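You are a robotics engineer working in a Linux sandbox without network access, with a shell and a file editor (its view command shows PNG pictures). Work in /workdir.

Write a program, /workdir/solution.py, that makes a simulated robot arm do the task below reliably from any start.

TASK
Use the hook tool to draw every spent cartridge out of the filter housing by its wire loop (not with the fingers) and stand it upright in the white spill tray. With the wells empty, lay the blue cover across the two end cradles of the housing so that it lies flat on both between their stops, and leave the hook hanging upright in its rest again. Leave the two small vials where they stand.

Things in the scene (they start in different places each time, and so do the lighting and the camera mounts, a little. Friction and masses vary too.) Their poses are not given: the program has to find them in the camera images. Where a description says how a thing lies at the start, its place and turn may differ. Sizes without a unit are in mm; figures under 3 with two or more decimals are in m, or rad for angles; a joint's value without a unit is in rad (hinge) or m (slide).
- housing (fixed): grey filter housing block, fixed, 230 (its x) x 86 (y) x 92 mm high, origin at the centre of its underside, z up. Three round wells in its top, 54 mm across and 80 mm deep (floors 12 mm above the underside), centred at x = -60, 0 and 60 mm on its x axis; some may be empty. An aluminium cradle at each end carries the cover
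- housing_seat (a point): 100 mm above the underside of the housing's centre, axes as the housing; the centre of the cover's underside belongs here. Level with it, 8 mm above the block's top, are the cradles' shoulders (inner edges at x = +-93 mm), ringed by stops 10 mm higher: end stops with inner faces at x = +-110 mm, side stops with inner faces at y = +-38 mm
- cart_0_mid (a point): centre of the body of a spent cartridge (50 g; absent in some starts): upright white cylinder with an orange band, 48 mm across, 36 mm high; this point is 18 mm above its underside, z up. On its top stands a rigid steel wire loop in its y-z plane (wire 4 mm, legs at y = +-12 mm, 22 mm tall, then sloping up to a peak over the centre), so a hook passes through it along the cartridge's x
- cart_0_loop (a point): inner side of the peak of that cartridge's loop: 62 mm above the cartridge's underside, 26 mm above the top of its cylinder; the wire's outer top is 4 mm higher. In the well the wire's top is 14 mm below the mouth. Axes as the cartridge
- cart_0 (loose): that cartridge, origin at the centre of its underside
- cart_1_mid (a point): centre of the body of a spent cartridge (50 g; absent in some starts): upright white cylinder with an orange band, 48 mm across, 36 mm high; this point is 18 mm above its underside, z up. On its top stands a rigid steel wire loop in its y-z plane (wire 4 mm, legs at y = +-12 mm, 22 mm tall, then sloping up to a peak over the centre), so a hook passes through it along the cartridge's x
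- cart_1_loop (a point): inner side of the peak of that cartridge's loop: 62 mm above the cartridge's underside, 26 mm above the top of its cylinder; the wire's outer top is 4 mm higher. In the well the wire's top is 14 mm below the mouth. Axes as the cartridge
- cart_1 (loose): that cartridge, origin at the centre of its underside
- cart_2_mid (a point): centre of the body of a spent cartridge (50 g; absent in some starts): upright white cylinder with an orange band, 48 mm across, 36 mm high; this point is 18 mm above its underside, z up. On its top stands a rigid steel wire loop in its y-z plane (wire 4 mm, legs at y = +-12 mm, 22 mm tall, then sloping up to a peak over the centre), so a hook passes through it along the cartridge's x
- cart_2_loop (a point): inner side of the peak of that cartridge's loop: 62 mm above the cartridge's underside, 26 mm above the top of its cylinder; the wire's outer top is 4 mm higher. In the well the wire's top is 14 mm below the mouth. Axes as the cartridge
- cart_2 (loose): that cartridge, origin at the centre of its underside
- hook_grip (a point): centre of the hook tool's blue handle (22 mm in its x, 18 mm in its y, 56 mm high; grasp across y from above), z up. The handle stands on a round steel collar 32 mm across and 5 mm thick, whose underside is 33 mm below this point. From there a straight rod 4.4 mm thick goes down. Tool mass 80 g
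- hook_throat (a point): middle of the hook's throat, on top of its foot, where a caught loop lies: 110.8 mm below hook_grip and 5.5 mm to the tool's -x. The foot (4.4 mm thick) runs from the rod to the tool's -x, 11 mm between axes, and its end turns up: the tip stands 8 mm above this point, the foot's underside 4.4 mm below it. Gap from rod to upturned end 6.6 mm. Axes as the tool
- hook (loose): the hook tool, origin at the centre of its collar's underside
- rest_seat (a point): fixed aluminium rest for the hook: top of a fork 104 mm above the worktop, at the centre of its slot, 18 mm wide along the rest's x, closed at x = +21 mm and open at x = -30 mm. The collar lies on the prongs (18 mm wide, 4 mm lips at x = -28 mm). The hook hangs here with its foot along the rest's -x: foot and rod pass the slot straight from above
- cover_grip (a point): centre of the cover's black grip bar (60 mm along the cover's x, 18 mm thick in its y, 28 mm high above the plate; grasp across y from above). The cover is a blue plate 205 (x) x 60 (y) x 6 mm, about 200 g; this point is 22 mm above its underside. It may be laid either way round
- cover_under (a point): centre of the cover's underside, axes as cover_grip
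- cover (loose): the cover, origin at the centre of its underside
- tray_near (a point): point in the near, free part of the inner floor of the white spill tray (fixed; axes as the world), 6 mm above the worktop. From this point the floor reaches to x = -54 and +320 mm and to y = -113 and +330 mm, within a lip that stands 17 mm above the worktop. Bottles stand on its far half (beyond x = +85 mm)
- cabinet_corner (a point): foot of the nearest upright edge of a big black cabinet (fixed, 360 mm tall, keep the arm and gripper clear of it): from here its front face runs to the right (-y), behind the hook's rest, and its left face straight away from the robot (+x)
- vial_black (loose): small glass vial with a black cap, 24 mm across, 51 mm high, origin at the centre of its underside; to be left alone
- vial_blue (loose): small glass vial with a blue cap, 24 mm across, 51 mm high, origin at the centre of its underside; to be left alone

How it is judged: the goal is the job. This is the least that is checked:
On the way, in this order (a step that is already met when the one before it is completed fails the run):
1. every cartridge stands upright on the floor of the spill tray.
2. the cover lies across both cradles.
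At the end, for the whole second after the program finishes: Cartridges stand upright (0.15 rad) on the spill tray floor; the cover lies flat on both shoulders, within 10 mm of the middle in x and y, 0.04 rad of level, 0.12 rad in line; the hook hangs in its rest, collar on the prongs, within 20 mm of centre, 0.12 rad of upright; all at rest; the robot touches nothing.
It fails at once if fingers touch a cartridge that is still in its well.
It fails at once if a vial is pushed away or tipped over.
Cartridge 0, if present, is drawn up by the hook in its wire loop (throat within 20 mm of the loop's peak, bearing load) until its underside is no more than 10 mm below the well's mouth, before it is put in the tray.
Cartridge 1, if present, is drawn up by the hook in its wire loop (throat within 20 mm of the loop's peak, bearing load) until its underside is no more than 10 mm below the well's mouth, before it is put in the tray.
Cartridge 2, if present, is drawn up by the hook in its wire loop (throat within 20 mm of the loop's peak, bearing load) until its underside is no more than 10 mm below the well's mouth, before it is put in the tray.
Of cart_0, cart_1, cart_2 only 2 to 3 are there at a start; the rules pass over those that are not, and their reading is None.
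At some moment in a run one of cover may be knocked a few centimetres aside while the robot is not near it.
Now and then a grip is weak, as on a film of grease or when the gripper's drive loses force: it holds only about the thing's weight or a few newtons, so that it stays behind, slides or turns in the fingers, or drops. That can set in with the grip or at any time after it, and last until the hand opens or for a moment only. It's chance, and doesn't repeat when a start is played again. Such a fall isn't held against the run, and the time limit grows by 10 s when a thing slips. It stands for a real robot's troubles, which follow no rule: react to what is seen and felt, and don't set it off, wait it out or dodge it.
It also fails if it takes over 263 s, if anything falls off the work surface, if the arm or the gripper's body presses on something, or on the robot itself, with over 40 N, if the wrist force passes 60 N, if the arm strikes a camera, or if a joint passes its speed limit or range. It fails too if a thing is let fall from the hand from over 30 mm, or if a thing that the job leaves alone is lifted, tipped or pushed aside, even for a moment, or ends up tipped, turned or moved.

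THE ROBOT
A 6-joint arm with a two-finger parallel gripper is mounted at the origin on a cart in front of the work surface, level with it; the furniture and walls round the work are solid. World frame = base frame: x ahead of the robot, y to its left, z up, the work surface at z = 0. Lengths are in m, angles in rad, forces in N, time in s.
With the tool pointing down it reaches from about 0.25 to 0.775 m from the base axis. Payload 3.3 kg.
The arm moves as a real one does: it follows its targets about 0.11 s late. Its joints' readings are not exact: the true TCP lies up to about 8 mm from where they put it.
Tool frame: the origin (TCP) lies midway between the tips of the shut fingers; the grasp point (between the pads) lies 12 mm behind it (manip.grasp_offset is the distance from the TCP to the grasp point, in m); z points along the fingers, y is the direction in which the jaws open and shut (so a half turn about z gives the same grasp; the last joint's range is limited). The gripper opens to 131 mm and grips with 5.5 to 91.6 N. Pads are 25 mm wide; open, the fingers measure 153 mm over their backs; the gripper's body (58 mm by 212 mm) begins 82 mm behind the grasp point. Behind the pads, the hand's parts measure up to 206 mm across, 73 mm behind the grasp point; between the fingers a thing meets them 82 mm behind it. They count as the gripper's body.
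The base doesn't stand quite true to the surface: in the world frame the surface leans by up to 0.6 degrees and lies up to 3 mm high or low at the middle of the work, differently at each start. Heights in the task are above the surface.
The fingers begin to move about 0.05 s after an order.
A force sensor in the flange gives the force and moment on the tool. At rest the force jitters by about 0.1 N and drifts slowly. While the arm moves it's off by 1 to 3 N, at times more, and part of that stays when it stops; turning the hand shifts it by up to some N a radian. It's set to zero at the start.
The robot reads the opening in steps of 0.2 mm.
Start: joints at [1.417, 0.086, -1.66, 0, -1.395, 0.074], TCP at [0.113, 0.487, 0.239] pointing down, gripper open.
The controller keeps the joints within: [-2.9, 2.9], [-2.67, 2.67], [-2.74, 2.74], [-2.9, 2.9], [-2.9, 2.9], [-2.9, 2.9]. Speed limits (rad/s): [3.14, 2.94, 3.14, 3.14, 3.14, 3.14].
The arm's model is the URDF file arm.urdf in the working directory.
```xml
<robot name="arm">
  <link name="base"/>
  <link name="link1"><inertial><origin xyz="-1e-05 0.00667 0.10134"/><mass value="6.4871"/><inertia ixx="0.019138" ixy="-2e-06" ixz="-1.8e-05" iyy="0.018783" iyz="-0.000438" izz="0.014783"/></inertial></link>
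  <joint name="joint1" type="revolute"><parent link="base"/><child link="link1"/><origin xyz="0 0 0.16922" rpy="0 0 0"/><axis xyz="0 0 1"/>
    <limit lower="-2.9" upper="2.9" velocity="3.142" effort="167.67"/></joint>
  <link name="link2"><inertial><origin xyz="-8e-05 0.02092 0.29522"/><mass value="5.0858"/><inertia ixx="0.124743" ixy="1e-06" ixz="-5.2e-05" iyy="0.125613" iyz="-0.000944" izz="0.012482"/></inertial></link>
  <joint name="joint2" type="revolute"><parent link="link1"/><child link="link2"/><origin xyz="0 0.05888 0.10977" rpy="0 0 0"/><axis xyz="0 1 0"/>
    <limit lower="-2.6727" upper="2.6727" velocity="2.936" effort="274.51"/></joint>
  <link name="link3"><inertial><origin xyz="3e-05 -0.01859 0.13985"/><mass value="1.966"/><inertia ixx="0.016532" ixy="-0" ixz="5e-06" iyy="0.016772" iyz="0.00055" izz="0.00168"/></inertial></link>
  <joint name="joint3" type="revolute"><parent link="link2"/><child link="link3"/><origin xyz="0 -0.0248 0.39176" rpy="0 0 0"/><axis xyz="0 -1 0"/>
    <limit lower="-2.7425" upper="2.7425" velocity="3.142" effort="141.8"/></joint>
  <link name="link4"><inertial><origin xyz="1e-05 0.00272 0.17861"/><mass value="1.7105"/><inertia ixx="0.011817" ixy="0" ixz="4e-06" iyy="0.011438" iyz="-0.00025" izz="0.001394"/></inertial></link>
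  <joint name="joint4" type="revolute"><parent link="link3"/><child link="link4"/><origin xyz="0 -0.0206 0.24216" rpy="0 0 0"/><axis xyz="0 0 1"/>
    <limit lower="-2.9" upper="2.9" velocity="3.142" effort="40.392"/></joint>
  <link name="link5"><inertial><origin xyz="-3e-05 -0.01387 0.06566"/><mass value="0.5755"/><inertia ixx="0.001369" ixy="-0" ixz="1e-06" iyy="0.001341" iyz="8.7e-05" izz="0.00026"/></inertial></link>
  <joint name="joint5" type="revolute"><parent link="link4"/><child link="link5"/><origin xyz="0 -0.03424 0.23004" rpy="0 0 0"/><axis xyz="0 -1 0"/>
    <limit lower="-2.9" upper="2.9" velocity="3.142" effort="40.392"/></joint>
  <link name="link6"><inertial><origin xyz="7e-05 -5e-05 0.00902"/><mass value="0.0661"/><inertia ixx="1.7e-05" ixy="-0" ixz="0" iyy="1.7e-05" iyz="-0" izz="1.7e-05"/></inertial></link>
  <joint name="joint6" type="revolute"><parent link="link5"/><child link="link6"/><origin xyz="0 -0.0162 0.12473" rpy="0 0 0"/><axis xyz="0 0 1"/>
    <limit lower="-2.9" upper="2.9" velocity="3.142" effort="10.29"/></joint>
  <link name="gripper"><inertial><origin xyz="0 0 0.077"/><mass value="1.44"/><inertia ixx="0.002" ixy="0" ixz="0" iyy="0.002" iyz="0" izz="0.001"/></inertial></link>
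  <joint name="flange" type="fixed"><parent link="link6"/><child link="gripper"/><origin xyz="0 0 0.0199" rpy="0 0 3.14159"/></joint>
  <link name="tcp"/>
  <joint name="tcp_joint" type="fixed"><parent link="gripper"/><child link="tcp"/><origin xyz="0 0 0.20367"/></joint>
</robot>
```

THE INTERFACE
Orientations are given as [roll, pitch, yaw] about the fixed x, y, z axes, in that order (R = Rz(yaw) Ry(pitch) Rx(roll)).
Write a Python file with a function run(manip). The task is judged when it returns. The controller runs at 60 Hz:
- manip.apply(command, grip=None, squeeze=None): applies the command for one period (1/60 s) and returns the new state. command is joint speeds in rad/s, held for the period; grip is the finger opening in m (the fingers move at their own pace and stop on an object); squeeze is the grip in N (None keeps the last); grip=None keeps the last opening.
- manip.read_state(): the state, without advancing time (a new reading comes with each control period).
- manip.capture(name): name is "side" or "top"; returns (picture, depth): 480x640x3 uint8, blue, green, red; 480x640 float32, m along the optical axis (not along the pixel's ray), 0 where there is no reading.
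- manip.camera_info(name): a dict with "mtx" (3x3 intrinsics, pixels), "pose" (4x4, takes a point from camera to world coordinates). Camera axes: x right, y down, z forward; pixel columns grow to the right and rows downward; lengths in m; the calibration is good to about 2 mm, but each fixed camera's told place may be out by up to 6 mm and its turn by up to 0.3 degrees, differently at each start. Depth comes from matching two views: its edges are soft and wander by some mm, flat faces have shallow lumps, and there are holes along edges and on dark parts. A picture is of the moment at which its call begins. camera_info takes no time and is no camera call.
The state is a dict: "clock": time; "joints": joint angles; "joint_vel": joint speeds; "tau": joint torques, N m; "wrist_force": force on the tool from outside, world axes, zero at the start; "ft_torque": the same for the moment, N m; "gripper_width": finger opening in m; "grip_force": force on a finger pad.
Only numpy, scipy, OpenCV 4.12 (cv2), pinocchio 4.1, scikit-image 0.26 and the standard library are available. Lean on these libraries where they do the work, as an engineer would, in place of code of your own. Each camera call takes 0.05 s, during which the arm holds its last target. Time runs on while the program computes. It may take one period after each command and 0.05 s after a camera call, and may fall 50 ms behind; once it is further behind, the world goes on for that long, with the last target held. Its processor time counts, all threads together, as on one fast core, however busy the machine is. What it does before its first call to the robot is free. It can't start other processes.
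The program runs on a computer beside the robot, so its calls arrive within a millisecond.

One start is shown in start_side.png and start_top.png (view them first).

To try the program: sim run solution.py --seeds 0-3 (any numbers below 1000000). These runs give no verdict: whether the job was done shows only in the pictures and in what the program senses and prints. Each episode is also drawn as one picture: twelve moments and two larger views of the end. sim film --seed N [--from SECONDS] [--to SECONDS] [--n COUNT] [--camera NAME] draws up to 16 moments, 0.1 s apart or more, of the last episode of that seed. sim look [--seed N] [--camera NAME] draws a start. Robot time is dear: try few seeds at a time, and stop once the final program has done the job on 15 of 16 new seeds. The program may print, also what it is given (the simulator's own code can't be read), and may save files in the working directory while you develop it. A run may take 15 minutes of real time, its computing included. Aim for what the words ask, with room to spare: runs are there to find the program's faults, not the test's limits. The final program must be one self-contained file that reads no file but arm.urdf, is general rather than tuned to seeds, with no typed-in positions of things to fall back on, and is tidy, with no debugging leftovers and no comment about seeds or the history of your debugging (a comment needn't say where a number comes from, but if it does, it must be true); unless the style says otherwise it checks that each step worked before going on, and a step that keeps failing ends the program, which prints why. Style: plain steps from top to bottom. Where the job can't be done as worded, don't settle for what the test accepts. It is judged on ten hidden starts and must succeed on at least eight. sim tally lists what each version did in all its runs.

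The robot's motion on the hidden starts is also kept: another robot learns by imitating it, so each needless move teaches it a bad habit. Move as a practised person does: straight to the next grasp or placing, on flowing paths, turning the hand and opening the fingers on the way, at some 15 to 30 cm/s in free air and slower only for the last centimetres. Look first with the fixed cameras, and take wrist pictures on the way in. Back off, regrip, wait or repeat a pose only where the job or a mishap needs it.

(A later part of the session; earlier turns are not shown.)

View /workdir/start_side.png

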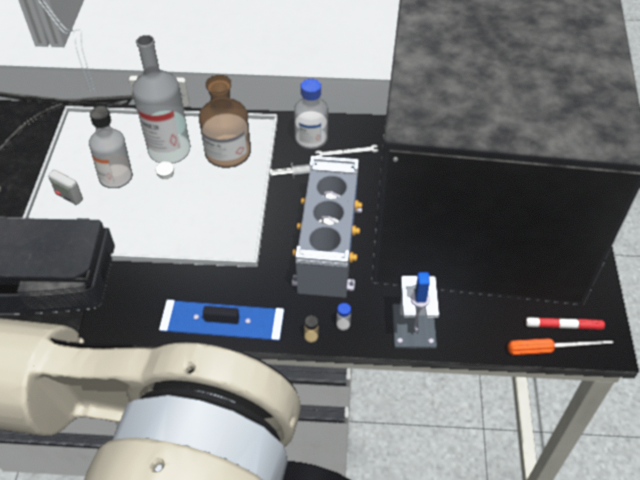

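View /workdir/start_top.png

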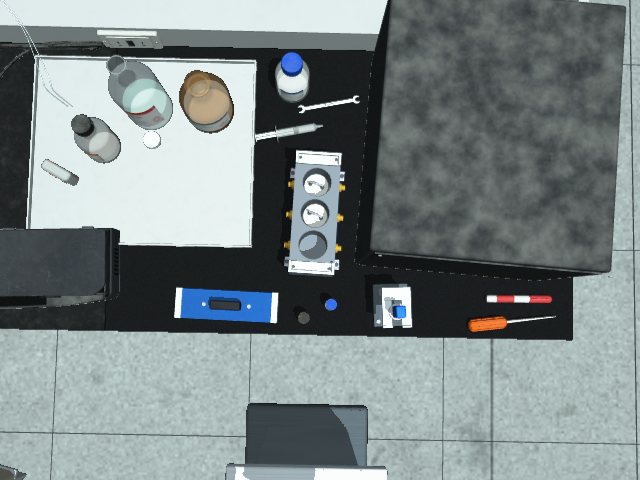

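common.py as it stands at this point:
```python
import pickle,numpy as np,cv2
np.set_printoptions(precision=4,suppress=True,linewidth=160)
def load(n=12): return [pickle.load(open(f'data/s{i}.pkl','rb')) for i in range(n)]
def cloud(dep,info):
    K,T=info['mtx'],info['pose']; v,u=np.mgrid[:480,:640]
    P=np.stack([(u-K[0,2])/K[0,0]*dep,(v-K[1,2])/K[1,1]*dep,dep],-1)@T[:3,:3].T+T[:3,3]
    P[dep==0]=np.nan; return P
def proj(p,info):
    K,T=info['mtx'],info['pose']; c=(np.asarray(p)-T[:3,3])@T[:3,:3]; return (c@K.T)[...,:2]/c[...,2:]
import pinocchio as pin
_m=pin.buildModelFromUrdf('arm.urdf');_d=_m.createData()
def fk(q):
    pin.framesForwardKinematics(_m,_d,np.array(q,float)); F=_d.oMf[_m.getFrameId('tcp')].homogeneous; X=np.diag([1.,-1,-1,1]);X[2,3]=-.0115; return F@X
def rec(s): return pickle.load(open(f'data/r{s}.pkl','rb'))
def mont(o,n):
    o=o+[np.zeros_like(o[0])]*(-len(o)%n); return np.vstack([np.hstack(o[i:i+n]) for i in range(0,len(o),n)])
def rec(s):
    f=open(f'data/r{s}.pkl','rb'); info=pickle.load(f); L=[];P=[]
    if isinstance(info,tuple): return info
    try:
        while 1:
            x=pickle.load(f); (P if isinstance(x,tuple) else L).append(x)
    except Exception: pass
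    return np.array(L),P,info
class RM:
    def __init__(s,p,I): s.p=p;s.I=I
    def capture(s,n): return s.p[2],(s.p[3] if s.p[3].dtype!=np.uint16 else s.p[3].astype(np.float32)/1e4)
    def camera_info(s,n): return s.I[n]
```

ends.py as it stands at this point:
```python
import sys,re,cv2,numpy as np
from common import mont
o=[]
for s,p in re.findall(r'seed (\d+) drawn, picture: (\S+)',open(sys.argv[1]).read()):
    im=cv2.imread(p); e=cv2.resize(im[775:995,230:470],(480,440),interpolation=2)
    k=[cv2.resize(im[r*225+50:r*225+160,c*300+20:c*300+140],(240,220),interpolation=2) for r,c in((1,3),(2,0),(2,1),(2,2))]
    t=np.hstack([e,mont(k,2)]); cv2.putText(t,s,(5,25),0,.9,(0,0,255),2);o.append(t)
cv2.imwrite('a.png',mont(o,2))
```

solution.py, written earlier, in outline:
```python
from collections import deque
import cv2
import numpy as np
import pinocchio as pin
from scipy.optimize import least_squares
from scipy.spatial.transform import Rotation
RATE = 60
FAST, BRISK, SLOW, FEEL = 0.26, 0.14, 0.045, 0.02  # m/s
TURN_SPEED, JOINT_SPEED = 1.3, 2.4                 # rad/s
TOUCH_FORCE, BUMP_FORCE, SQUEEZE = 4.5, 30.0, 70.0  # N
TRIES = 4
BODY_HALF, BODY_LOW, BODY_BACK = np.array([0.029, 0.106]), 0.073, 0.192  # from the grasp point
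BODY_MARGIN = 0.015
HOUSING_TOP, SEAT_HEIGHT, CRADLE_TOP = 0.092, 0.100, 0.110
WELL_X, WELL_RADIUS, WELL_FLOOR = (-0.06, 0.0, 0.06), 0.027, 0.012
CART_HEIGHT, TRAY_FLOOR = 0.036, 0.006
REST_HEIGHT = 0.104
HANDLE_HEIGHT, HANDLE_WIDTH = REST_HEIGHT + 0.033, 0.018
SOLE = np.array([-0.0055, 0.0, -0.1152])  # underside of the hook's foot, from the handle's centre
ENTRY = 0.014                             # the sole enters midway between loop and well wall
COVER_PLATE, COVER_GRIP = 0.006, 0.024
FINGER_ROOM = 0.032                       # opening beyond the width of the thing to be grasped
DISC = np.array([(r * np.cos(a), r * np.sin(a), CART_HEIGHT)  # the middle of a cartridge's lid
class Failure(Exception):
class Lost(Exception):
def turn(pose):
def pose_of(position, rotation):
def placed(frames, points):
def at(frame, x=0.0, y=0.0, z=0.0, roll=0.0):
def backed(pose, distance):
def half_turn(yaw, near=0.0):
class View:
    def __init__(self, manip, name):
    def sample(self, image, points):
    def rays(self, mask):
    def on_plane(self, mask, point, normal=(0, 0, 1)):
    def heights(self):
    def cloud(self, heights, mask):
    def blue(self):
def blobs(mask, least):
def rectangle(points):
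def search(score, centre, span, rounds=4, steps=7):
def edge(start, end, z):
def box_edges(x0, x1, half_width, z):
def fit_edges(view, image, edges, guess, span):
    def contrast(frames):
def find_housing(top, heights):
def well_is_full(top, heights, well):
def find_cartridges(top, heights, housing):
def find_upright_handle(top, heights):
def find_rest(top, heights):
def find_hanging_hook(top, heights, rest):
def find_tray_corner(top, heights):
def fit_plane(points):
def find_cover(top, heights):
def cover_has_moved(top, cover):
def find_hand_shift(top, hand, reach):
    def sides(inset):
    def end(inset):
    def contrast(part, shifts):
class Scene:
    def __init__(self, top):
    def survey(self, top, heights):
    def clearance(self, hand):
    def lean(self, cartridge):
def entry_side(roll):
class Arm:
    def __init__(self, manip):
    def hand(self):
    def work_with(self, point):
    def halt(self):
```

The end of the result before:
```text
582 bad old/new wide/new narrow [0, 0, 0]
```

```bash
cd /workdir; python3 - <<'E'
from common import *
import solution as N, prev as O
from solution import *
L,P,I=rec(213); T=[p for p in P if p[0]=='top']
def hp(p): F=fk(p[1]['joints']); return pose_of(F[:3,3],F[:3,:3])
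p=[p for p in T if 22<p[1]['clock']<25][-1]; e=O.find_hand_shift(View(RM(p,I),'top'),hp(p)); print(e)
p=[p for p in T if 28<p[1]['clock']<29.1][0]; h=hp(p);h[:3]+=e; top=View(RM(p,I),'top')
print('old',O.find_hand_shift(top,h),'new',[N.find_hand_shift(top,h,r) for r in(.013,.024,.035)])
E
sim run solution.py --seeds 213 | tee b4.txt
```

```text
[-0.0039 -0.0044  0.    ]
old [-0.0239  0.0037  0.    ] new [array([0.0033, 0.0008, 0.    ]), array([0.0033, 0.0008, 0.    ]), array([0.0034, 0.0009, 0.    ])]
seed 213: ran (35.68 s, 0.15 s of it while the program computed)
  peaks (forces smoothed over 0.04 s; joint_speed as a share of its limit): {'wrist_N': 19.84, 'joint_speed': 0.37}
  printed:
    done: cartridges in the tray, cover seated, hook in its rest
seed 213 drawn, picture: /workdir/pics/film_60_213.png
1 run
```

```bash
cd /workdir; sim run solution.py --seeds 300-307 | tee b5.txt | grep -v -e drawn -e printed:;  python3 ends.py b5.txt
```

View /workdir/a.png

```text
seed 300: ran (34.92 s, 0.17 s of it while the program computed)
  peaks (forces smoothed over 0.04 s; joint_speed as a share of its limit): {'wrist_N': 20.61, 'joint_speed': 0.52}
    done: cartridges in the tray, cover seated, hook in its rest
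seed 301: ran (36.98 s, 0.17 s of it while the program computed)
  peaks (forces smoothed over 0.04 s; joint_speed as a share of its limit): {'wrist_N': 17.14, 'joint_speed': 0.5}
    done: cartridges in the tray, cover seated, hook in its rest
seed 302: ran (42.81 s, 0.14 s of it while the program computed)
  peaks (forces smoothed over 0.04 s; joint_speed as a share of its limit): {'wrist_N': 20.77, 'joint_speed': 0.52}
    done: cartridges in the tray, cover seated, hook in its rest
seed 303: ran (36.44 s, 0.14 s of it while the program computed)
  peaks (forces smoothed over 0.04 s; joint_speed as a share of its limit): {'wrist_N': 17.69, 'joint_speed': 0.53}
    done: cartridges in the tray, cover seated, hook in its rest
seed 304: ran (44.56 s, 0.17 s of it while the program computed)
  peaks (forces smoothed over 0.04 s; joint_speed as a share of its limit): {'wrist_N': 20.11, 'joint_speed': 0.56}
    done: cartridges in the tray, cover seated, hook in its rest
seed 305: ran (35.73 s, 0.12 s of it while the program computed)
  peaks (forces smoothed over 0.04 s; joint_speed as a share of its limit): {'wrist_N': 19.55, 'joint_speed': 0.33}
    done: cartridges in the tray, cover seated, hook in its rest
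seed 306: ran (44.55 s, 0.13 s of it while the program computed)
  peaks (forces smoothed over 0.04 s; joint_speed as a share of its limit): {'wrist_N': 18.78, 'joint_speed': 0.51}
    done: cartridges in the tray, cover seated, hook in its rest
seed 307: ran (45.0 s, 0.12 s of it while the program computed)
  peaks (forces smoothed over 0.04 s; joint_speed as a share of its limit): {'wrist_N': 18.97, 'joint_speed': 0.53}
    done: cartridges in the tray, cover seated, hook in its rest
8 run
```

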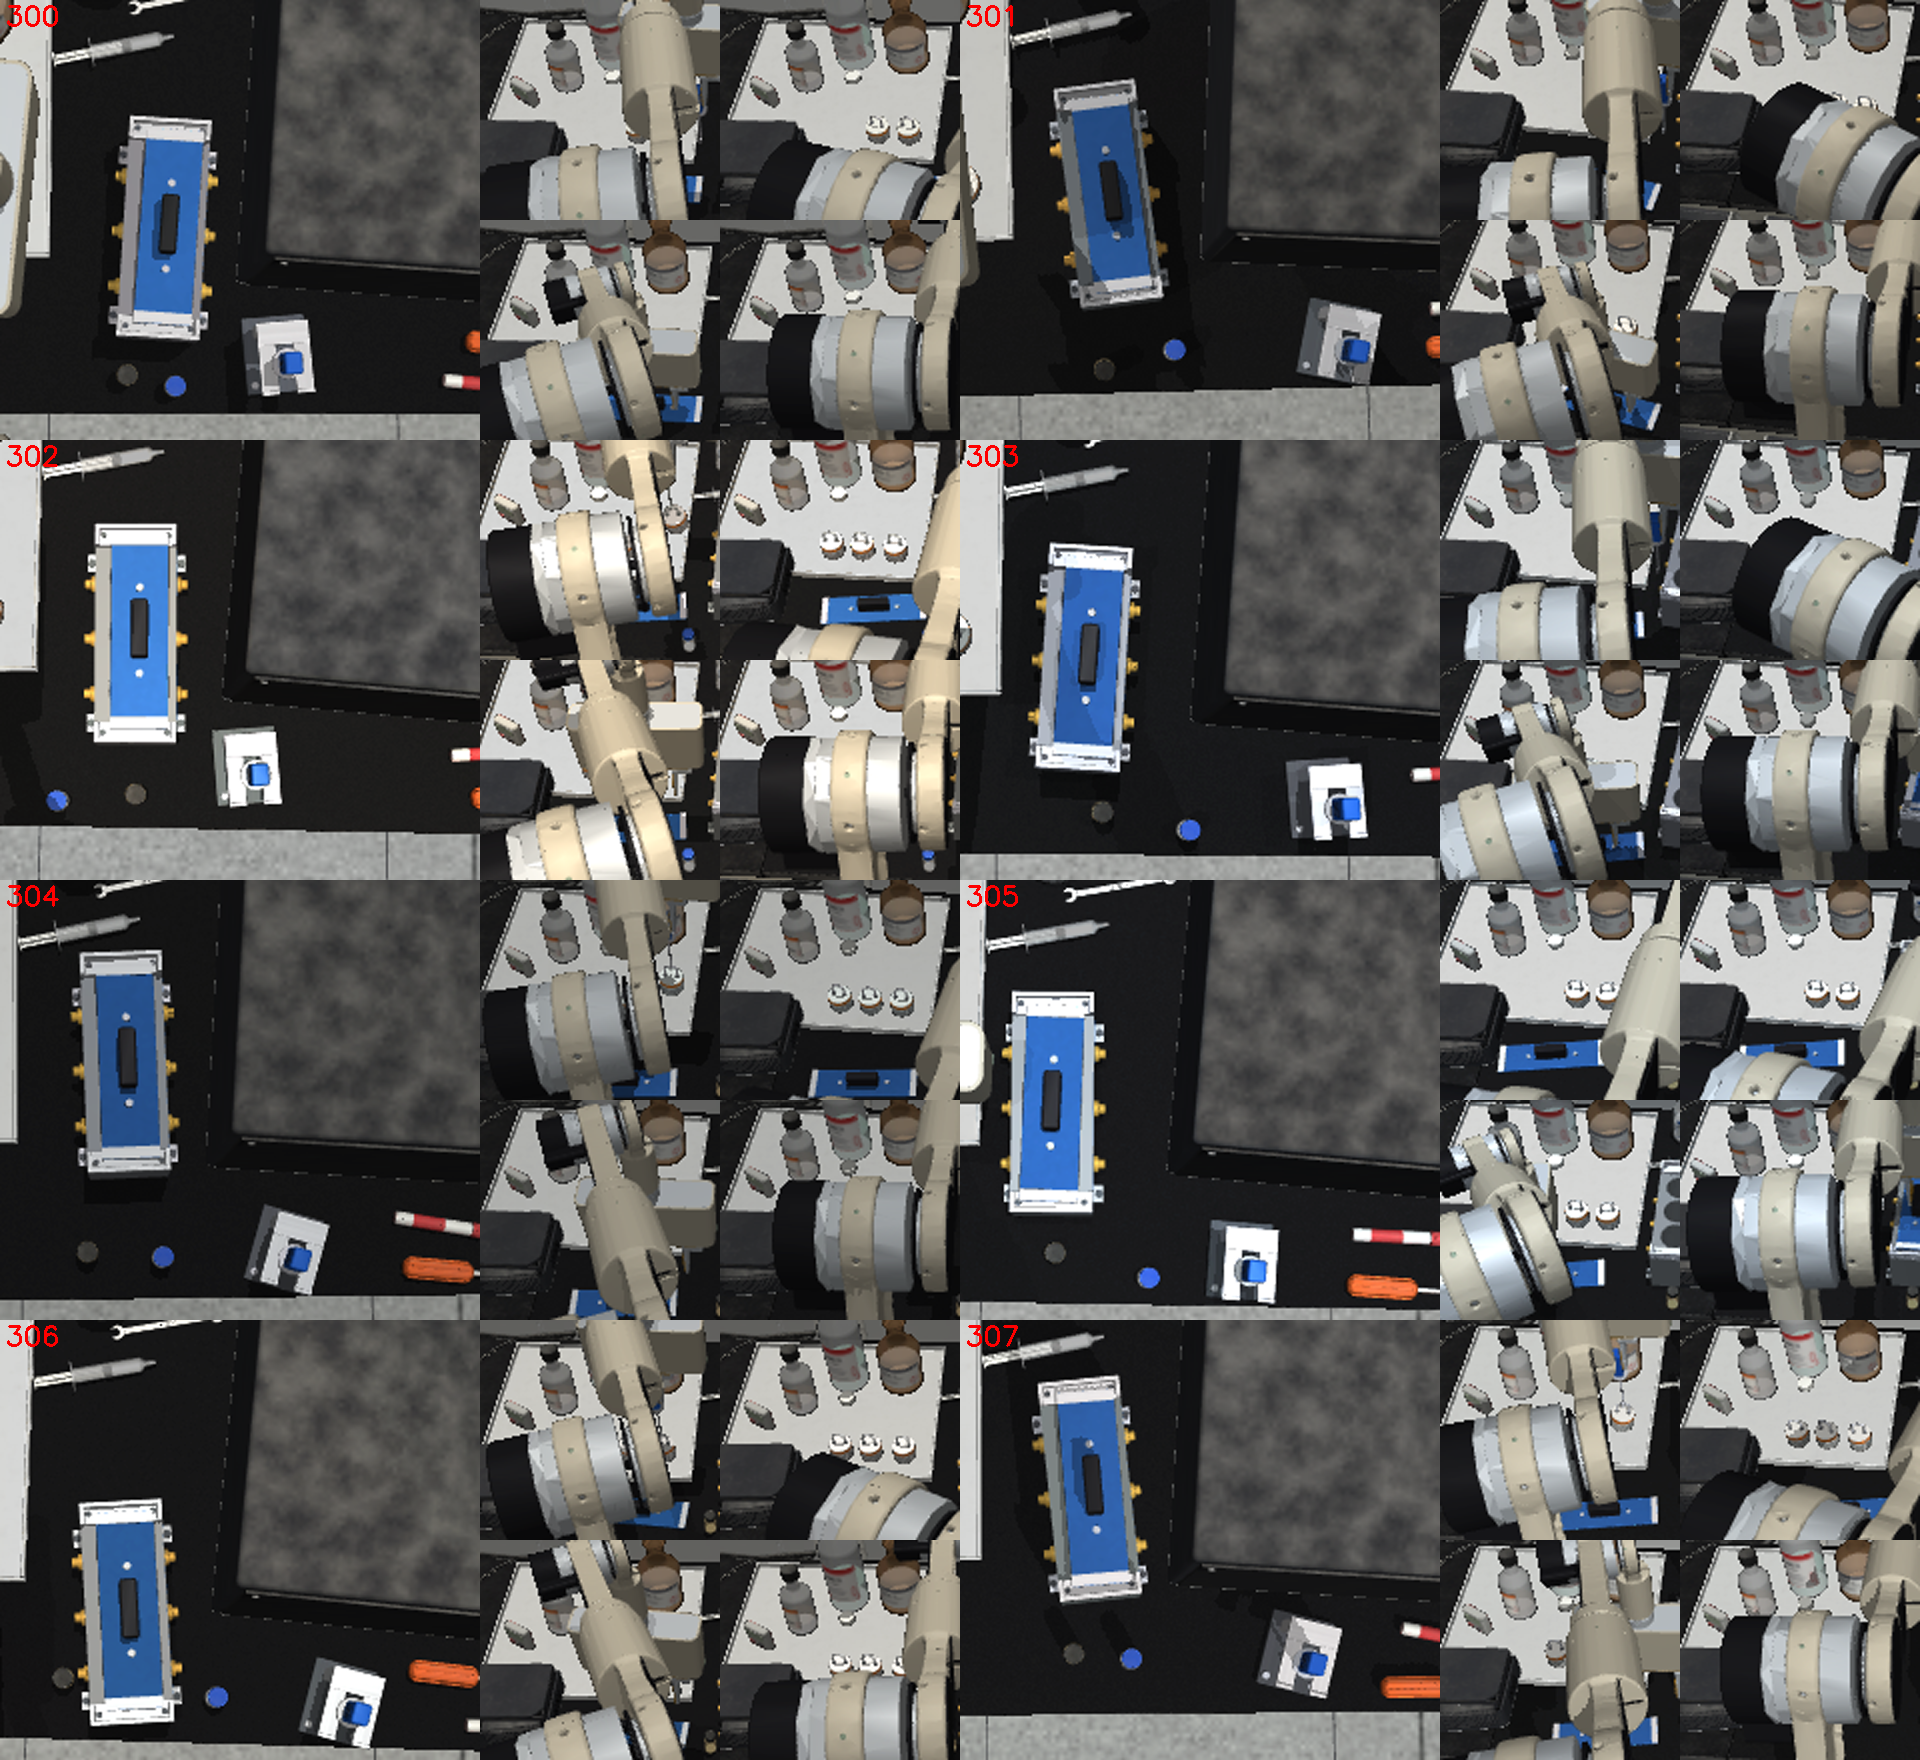

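```bash
cd /workdir; sim run solution.py --seeds 308-315 | tee b6.txt | grep -v -e drawn -e printed:;  python3 ends.py b6.txt; sim tally | tail -20; grep -n -i -e seed -e debug -e 'open(' solution.py
```

View /workdir/a.png

```text
seed 308: ran (44.08 s, 0.15 s of it while the program computed)
  peaks (forces smoothed over 0.04 s; joint_speed as a share of its limit): {'wrist_N': 19.57, 'joint_speed': 0.52}
    done: cartridges in the tray, cover seated, hook in its rest
seed 309: ran (36.18 s, 0.15 s of it while the program computed)
  peaks (forces smoothed over 0.04 s; joint_speed as a share of its limit): {'wrist_N': 18.55, 'joint_speed': 0.32}
    done: cartridges in the tray, cover seated, hook in its rest
seed 310: ran (37.43 s, 0.16 s of it while the program computed)
  peaks (forces smoothed over 0.04 s; joint_speed as a share of its limit): {'wrist_N': 19.52, 'joint_speed': 0.53}
    done: cartridges in the tray, cover seated, hook in its rest
seed 311: ran (44.92 s, 0.15 s of it while the program computed)
  peaks (forces smoothed over 0.04 s; joint_speed as a share of its limit): {'wrist_N': 18.43, 'joint_speed': 0.32}
    done: cartridges in the tray, cover seated, hook in its rest
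seed 312: ran (36.61 s, 0.12 s of it while the program computed)
  peaks (forces smoothed over 0.04 s; joint_speed as a share of its limit): {'wrist_N': 20.05, 'joint_speed': 0.52}
    done: cartridges in the tray, cover seated, hook in its rest
seed 313: ran (34.28 s, 0.12 s of it while the program computed)
  peaks (forces smoothed over 0.04 s; joint_speed as a share of its limit): {'wrist_N': 20.81, 'joint_speed': 0.35}
    done: cartridges in the tray, cover seated, hook in its rest
seed 314: ran (44.7 s, 0.15 s of it while the program computed)
  peaks (forces smoothed over 0.04 s; joint_speed as a share of its limit): {'wrist_N': 19.22, 'joint_speed': 0.53}
    done: cartridges in the tray, cover seated, hook in its rest
seed 315: ran (38.62 s, 0.12 s of it while the program computed)
  peaks (forces smoothed over 0.04 s; joint_speed as a share of its limit): {'wrist_N': 38.58, 'joint_speed': 0.5}
    the grip sags: setting the load back to grip again
    done: cartridges in the tray, cover seated, hook in its rest
8 run
versions 1-3: 13 runs
version 4, dev.py: 3 runs, on seeds 0-2; peak wrist force 64 N, highest fall 8 mm, largest shift of a thing to be left alone 0 mm
version 5, dev.py: 6 runs, on seeds 3-8; peak wrist force 60 N, highest fall 6 mm, largest shift of a thing to be left alone 0 mm
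version 6, dev.py: 4 runs, on seeds 0-3; peak wrist force 21 N, highest fall 3 mm, largest shift of a thing to be left alone 0 mm
version 7, dev.py: 4 runs, on seeds 9-12; peak wrist force 58 N, highest fall 3 mm, largest shift of a thing to be left alone 0 mm
version 8, dev.py: 1 runs, on seeds 13; peak wrist force 0 N, highest fall 0 mm, largest shift of a thing to be left alone 0 mm
version 9, dev.py: 1 runs, on seeds 14; peak wrist force 3 N, highest fall 77 mm, largest shift of a thing to be left alone 85 mm
version 10, dev.py: 1 runs, on seeds 13; peak wrist force 20 N, highest fall 2 mm, largest shift of a thing to be left alone 0 mm
version 11, dev.py: 1 runs, on seeds 14; peak wrist force 20 N, highest fall 3 mm, largest shift of a thing to be left alone 0 mm
version 12, solution.py: 8 runs, on seeds 100-107; peak wrist force 22 N, highest fall 2 mm, largest shift of a thing to be left alone 0 mm
version 13, solution.py: 16 runs, on seeds 200-215; peak wrist force 27 N, highest fall 3 mm, largest shift of a thing to be left alone 0 mm
version 14, dev.py: 1 runs, on seeds 213; peak wrist force 49 N, highest fall 2 mm, largest shift of a thing to be left alone 0 mm
version 15, solution.py as it stands: 17 runs, on seeds 213,300-315; peak wrist force 39 N, highest fall 3 mm, largest shift of a thing to be left alone 0 mm
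```

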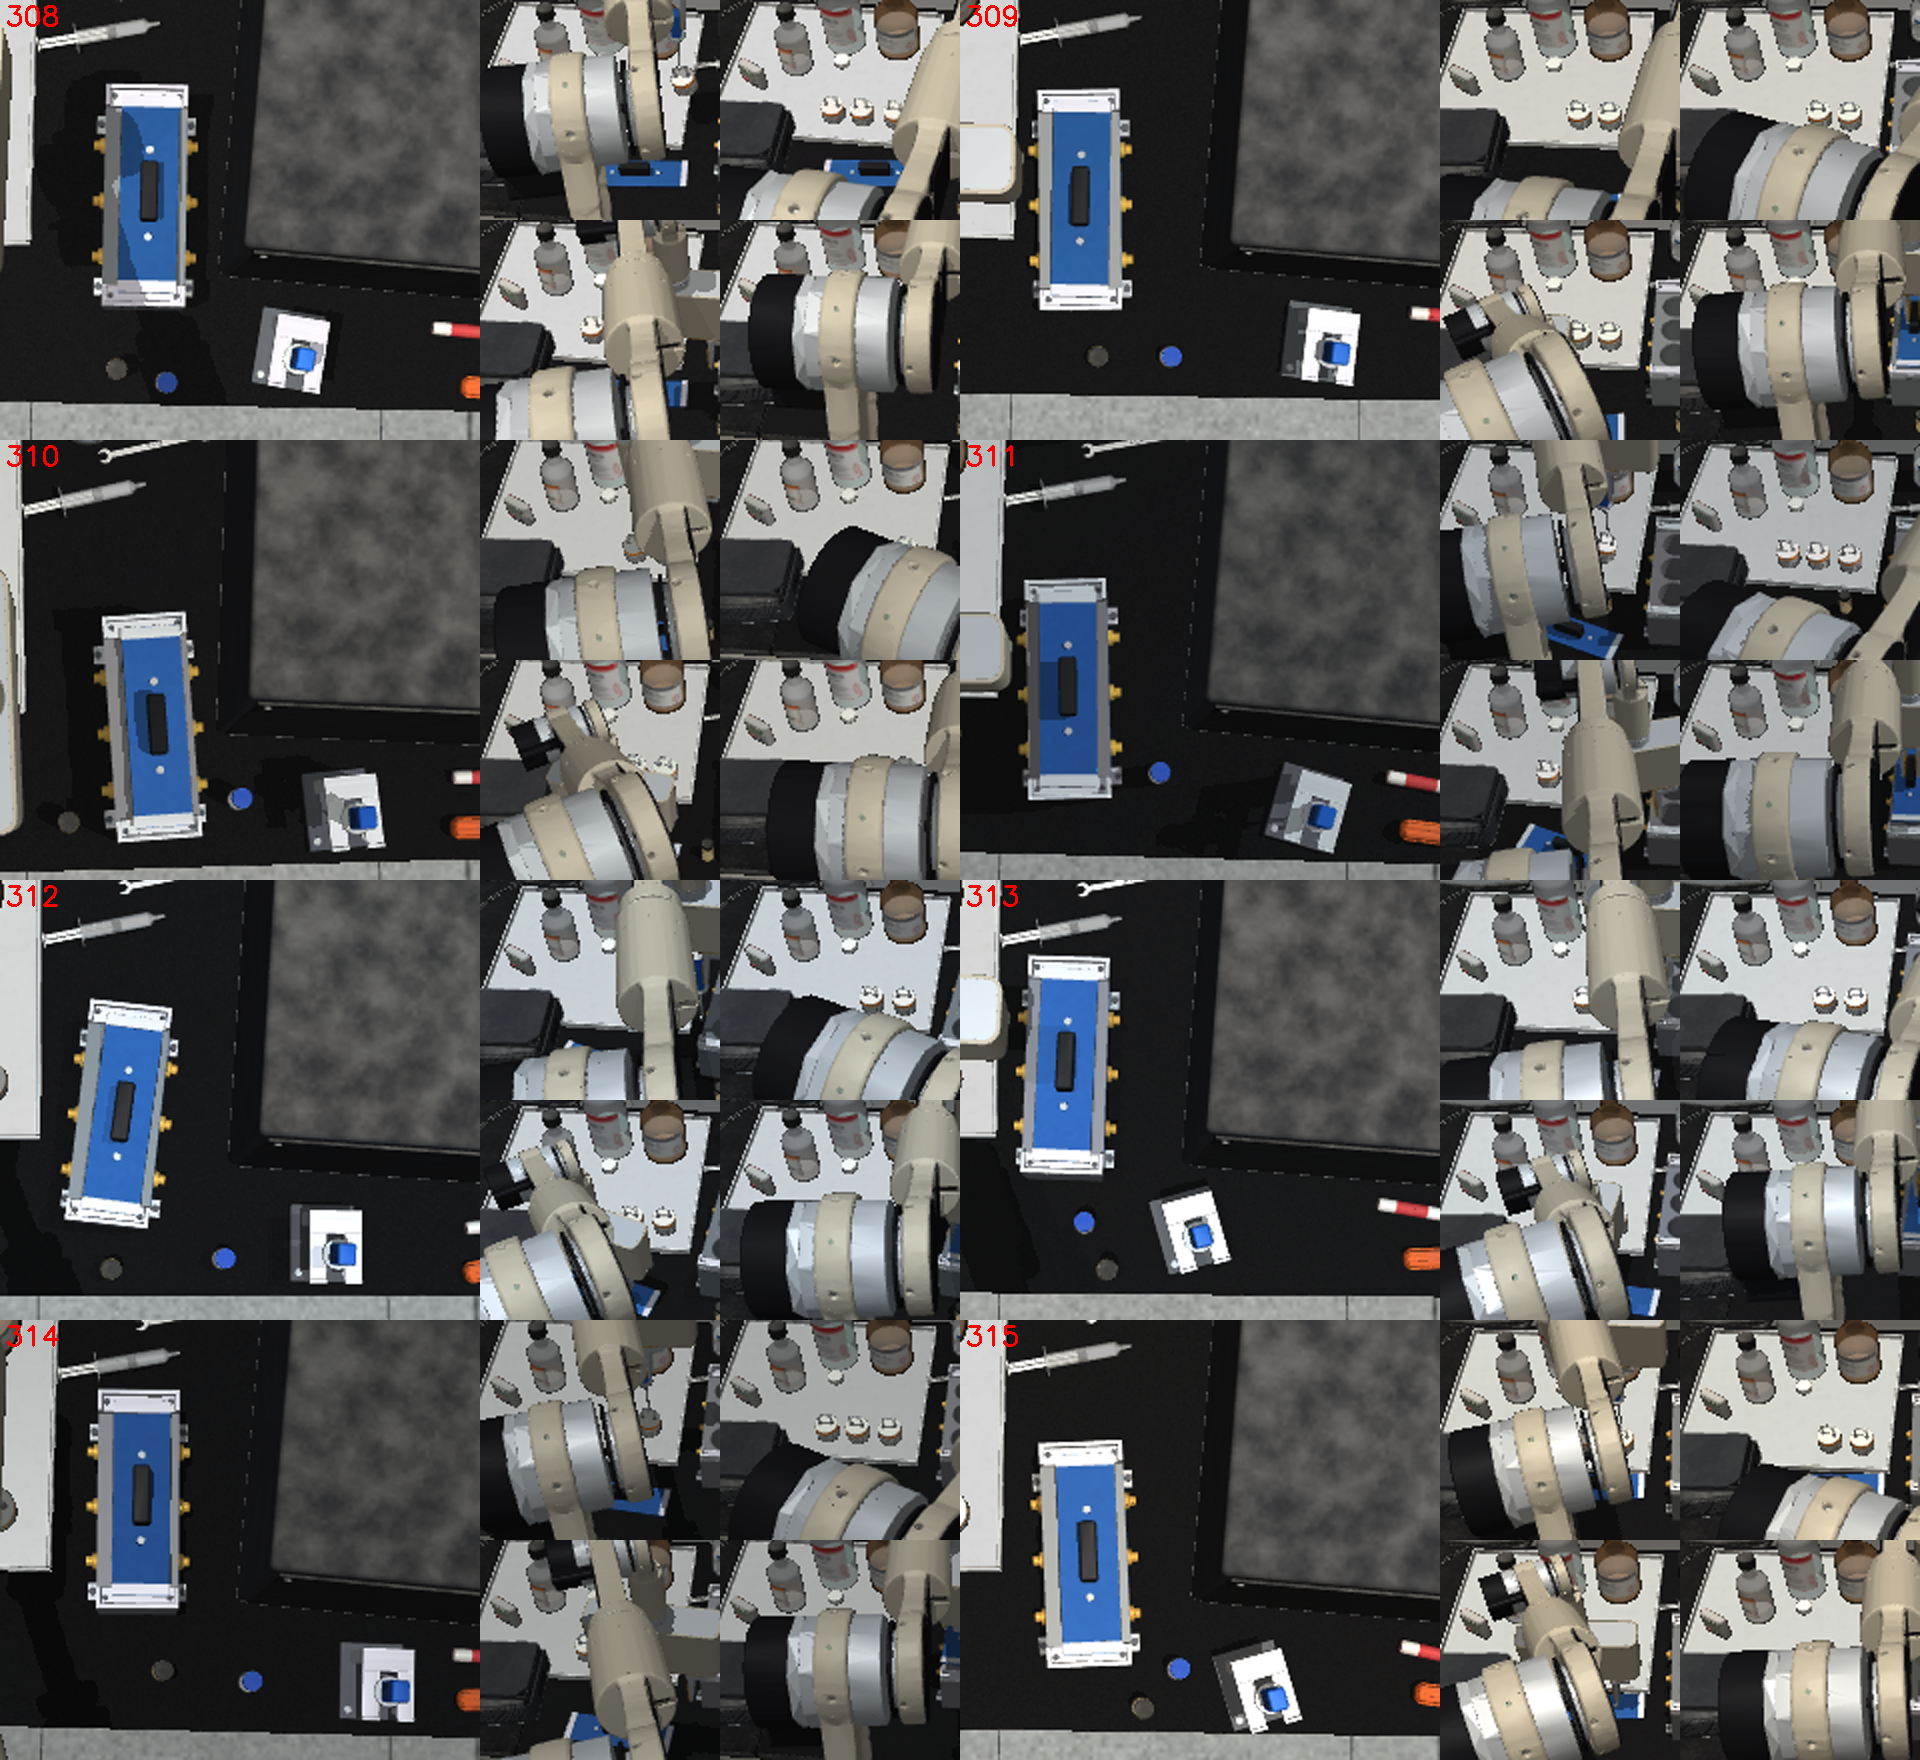

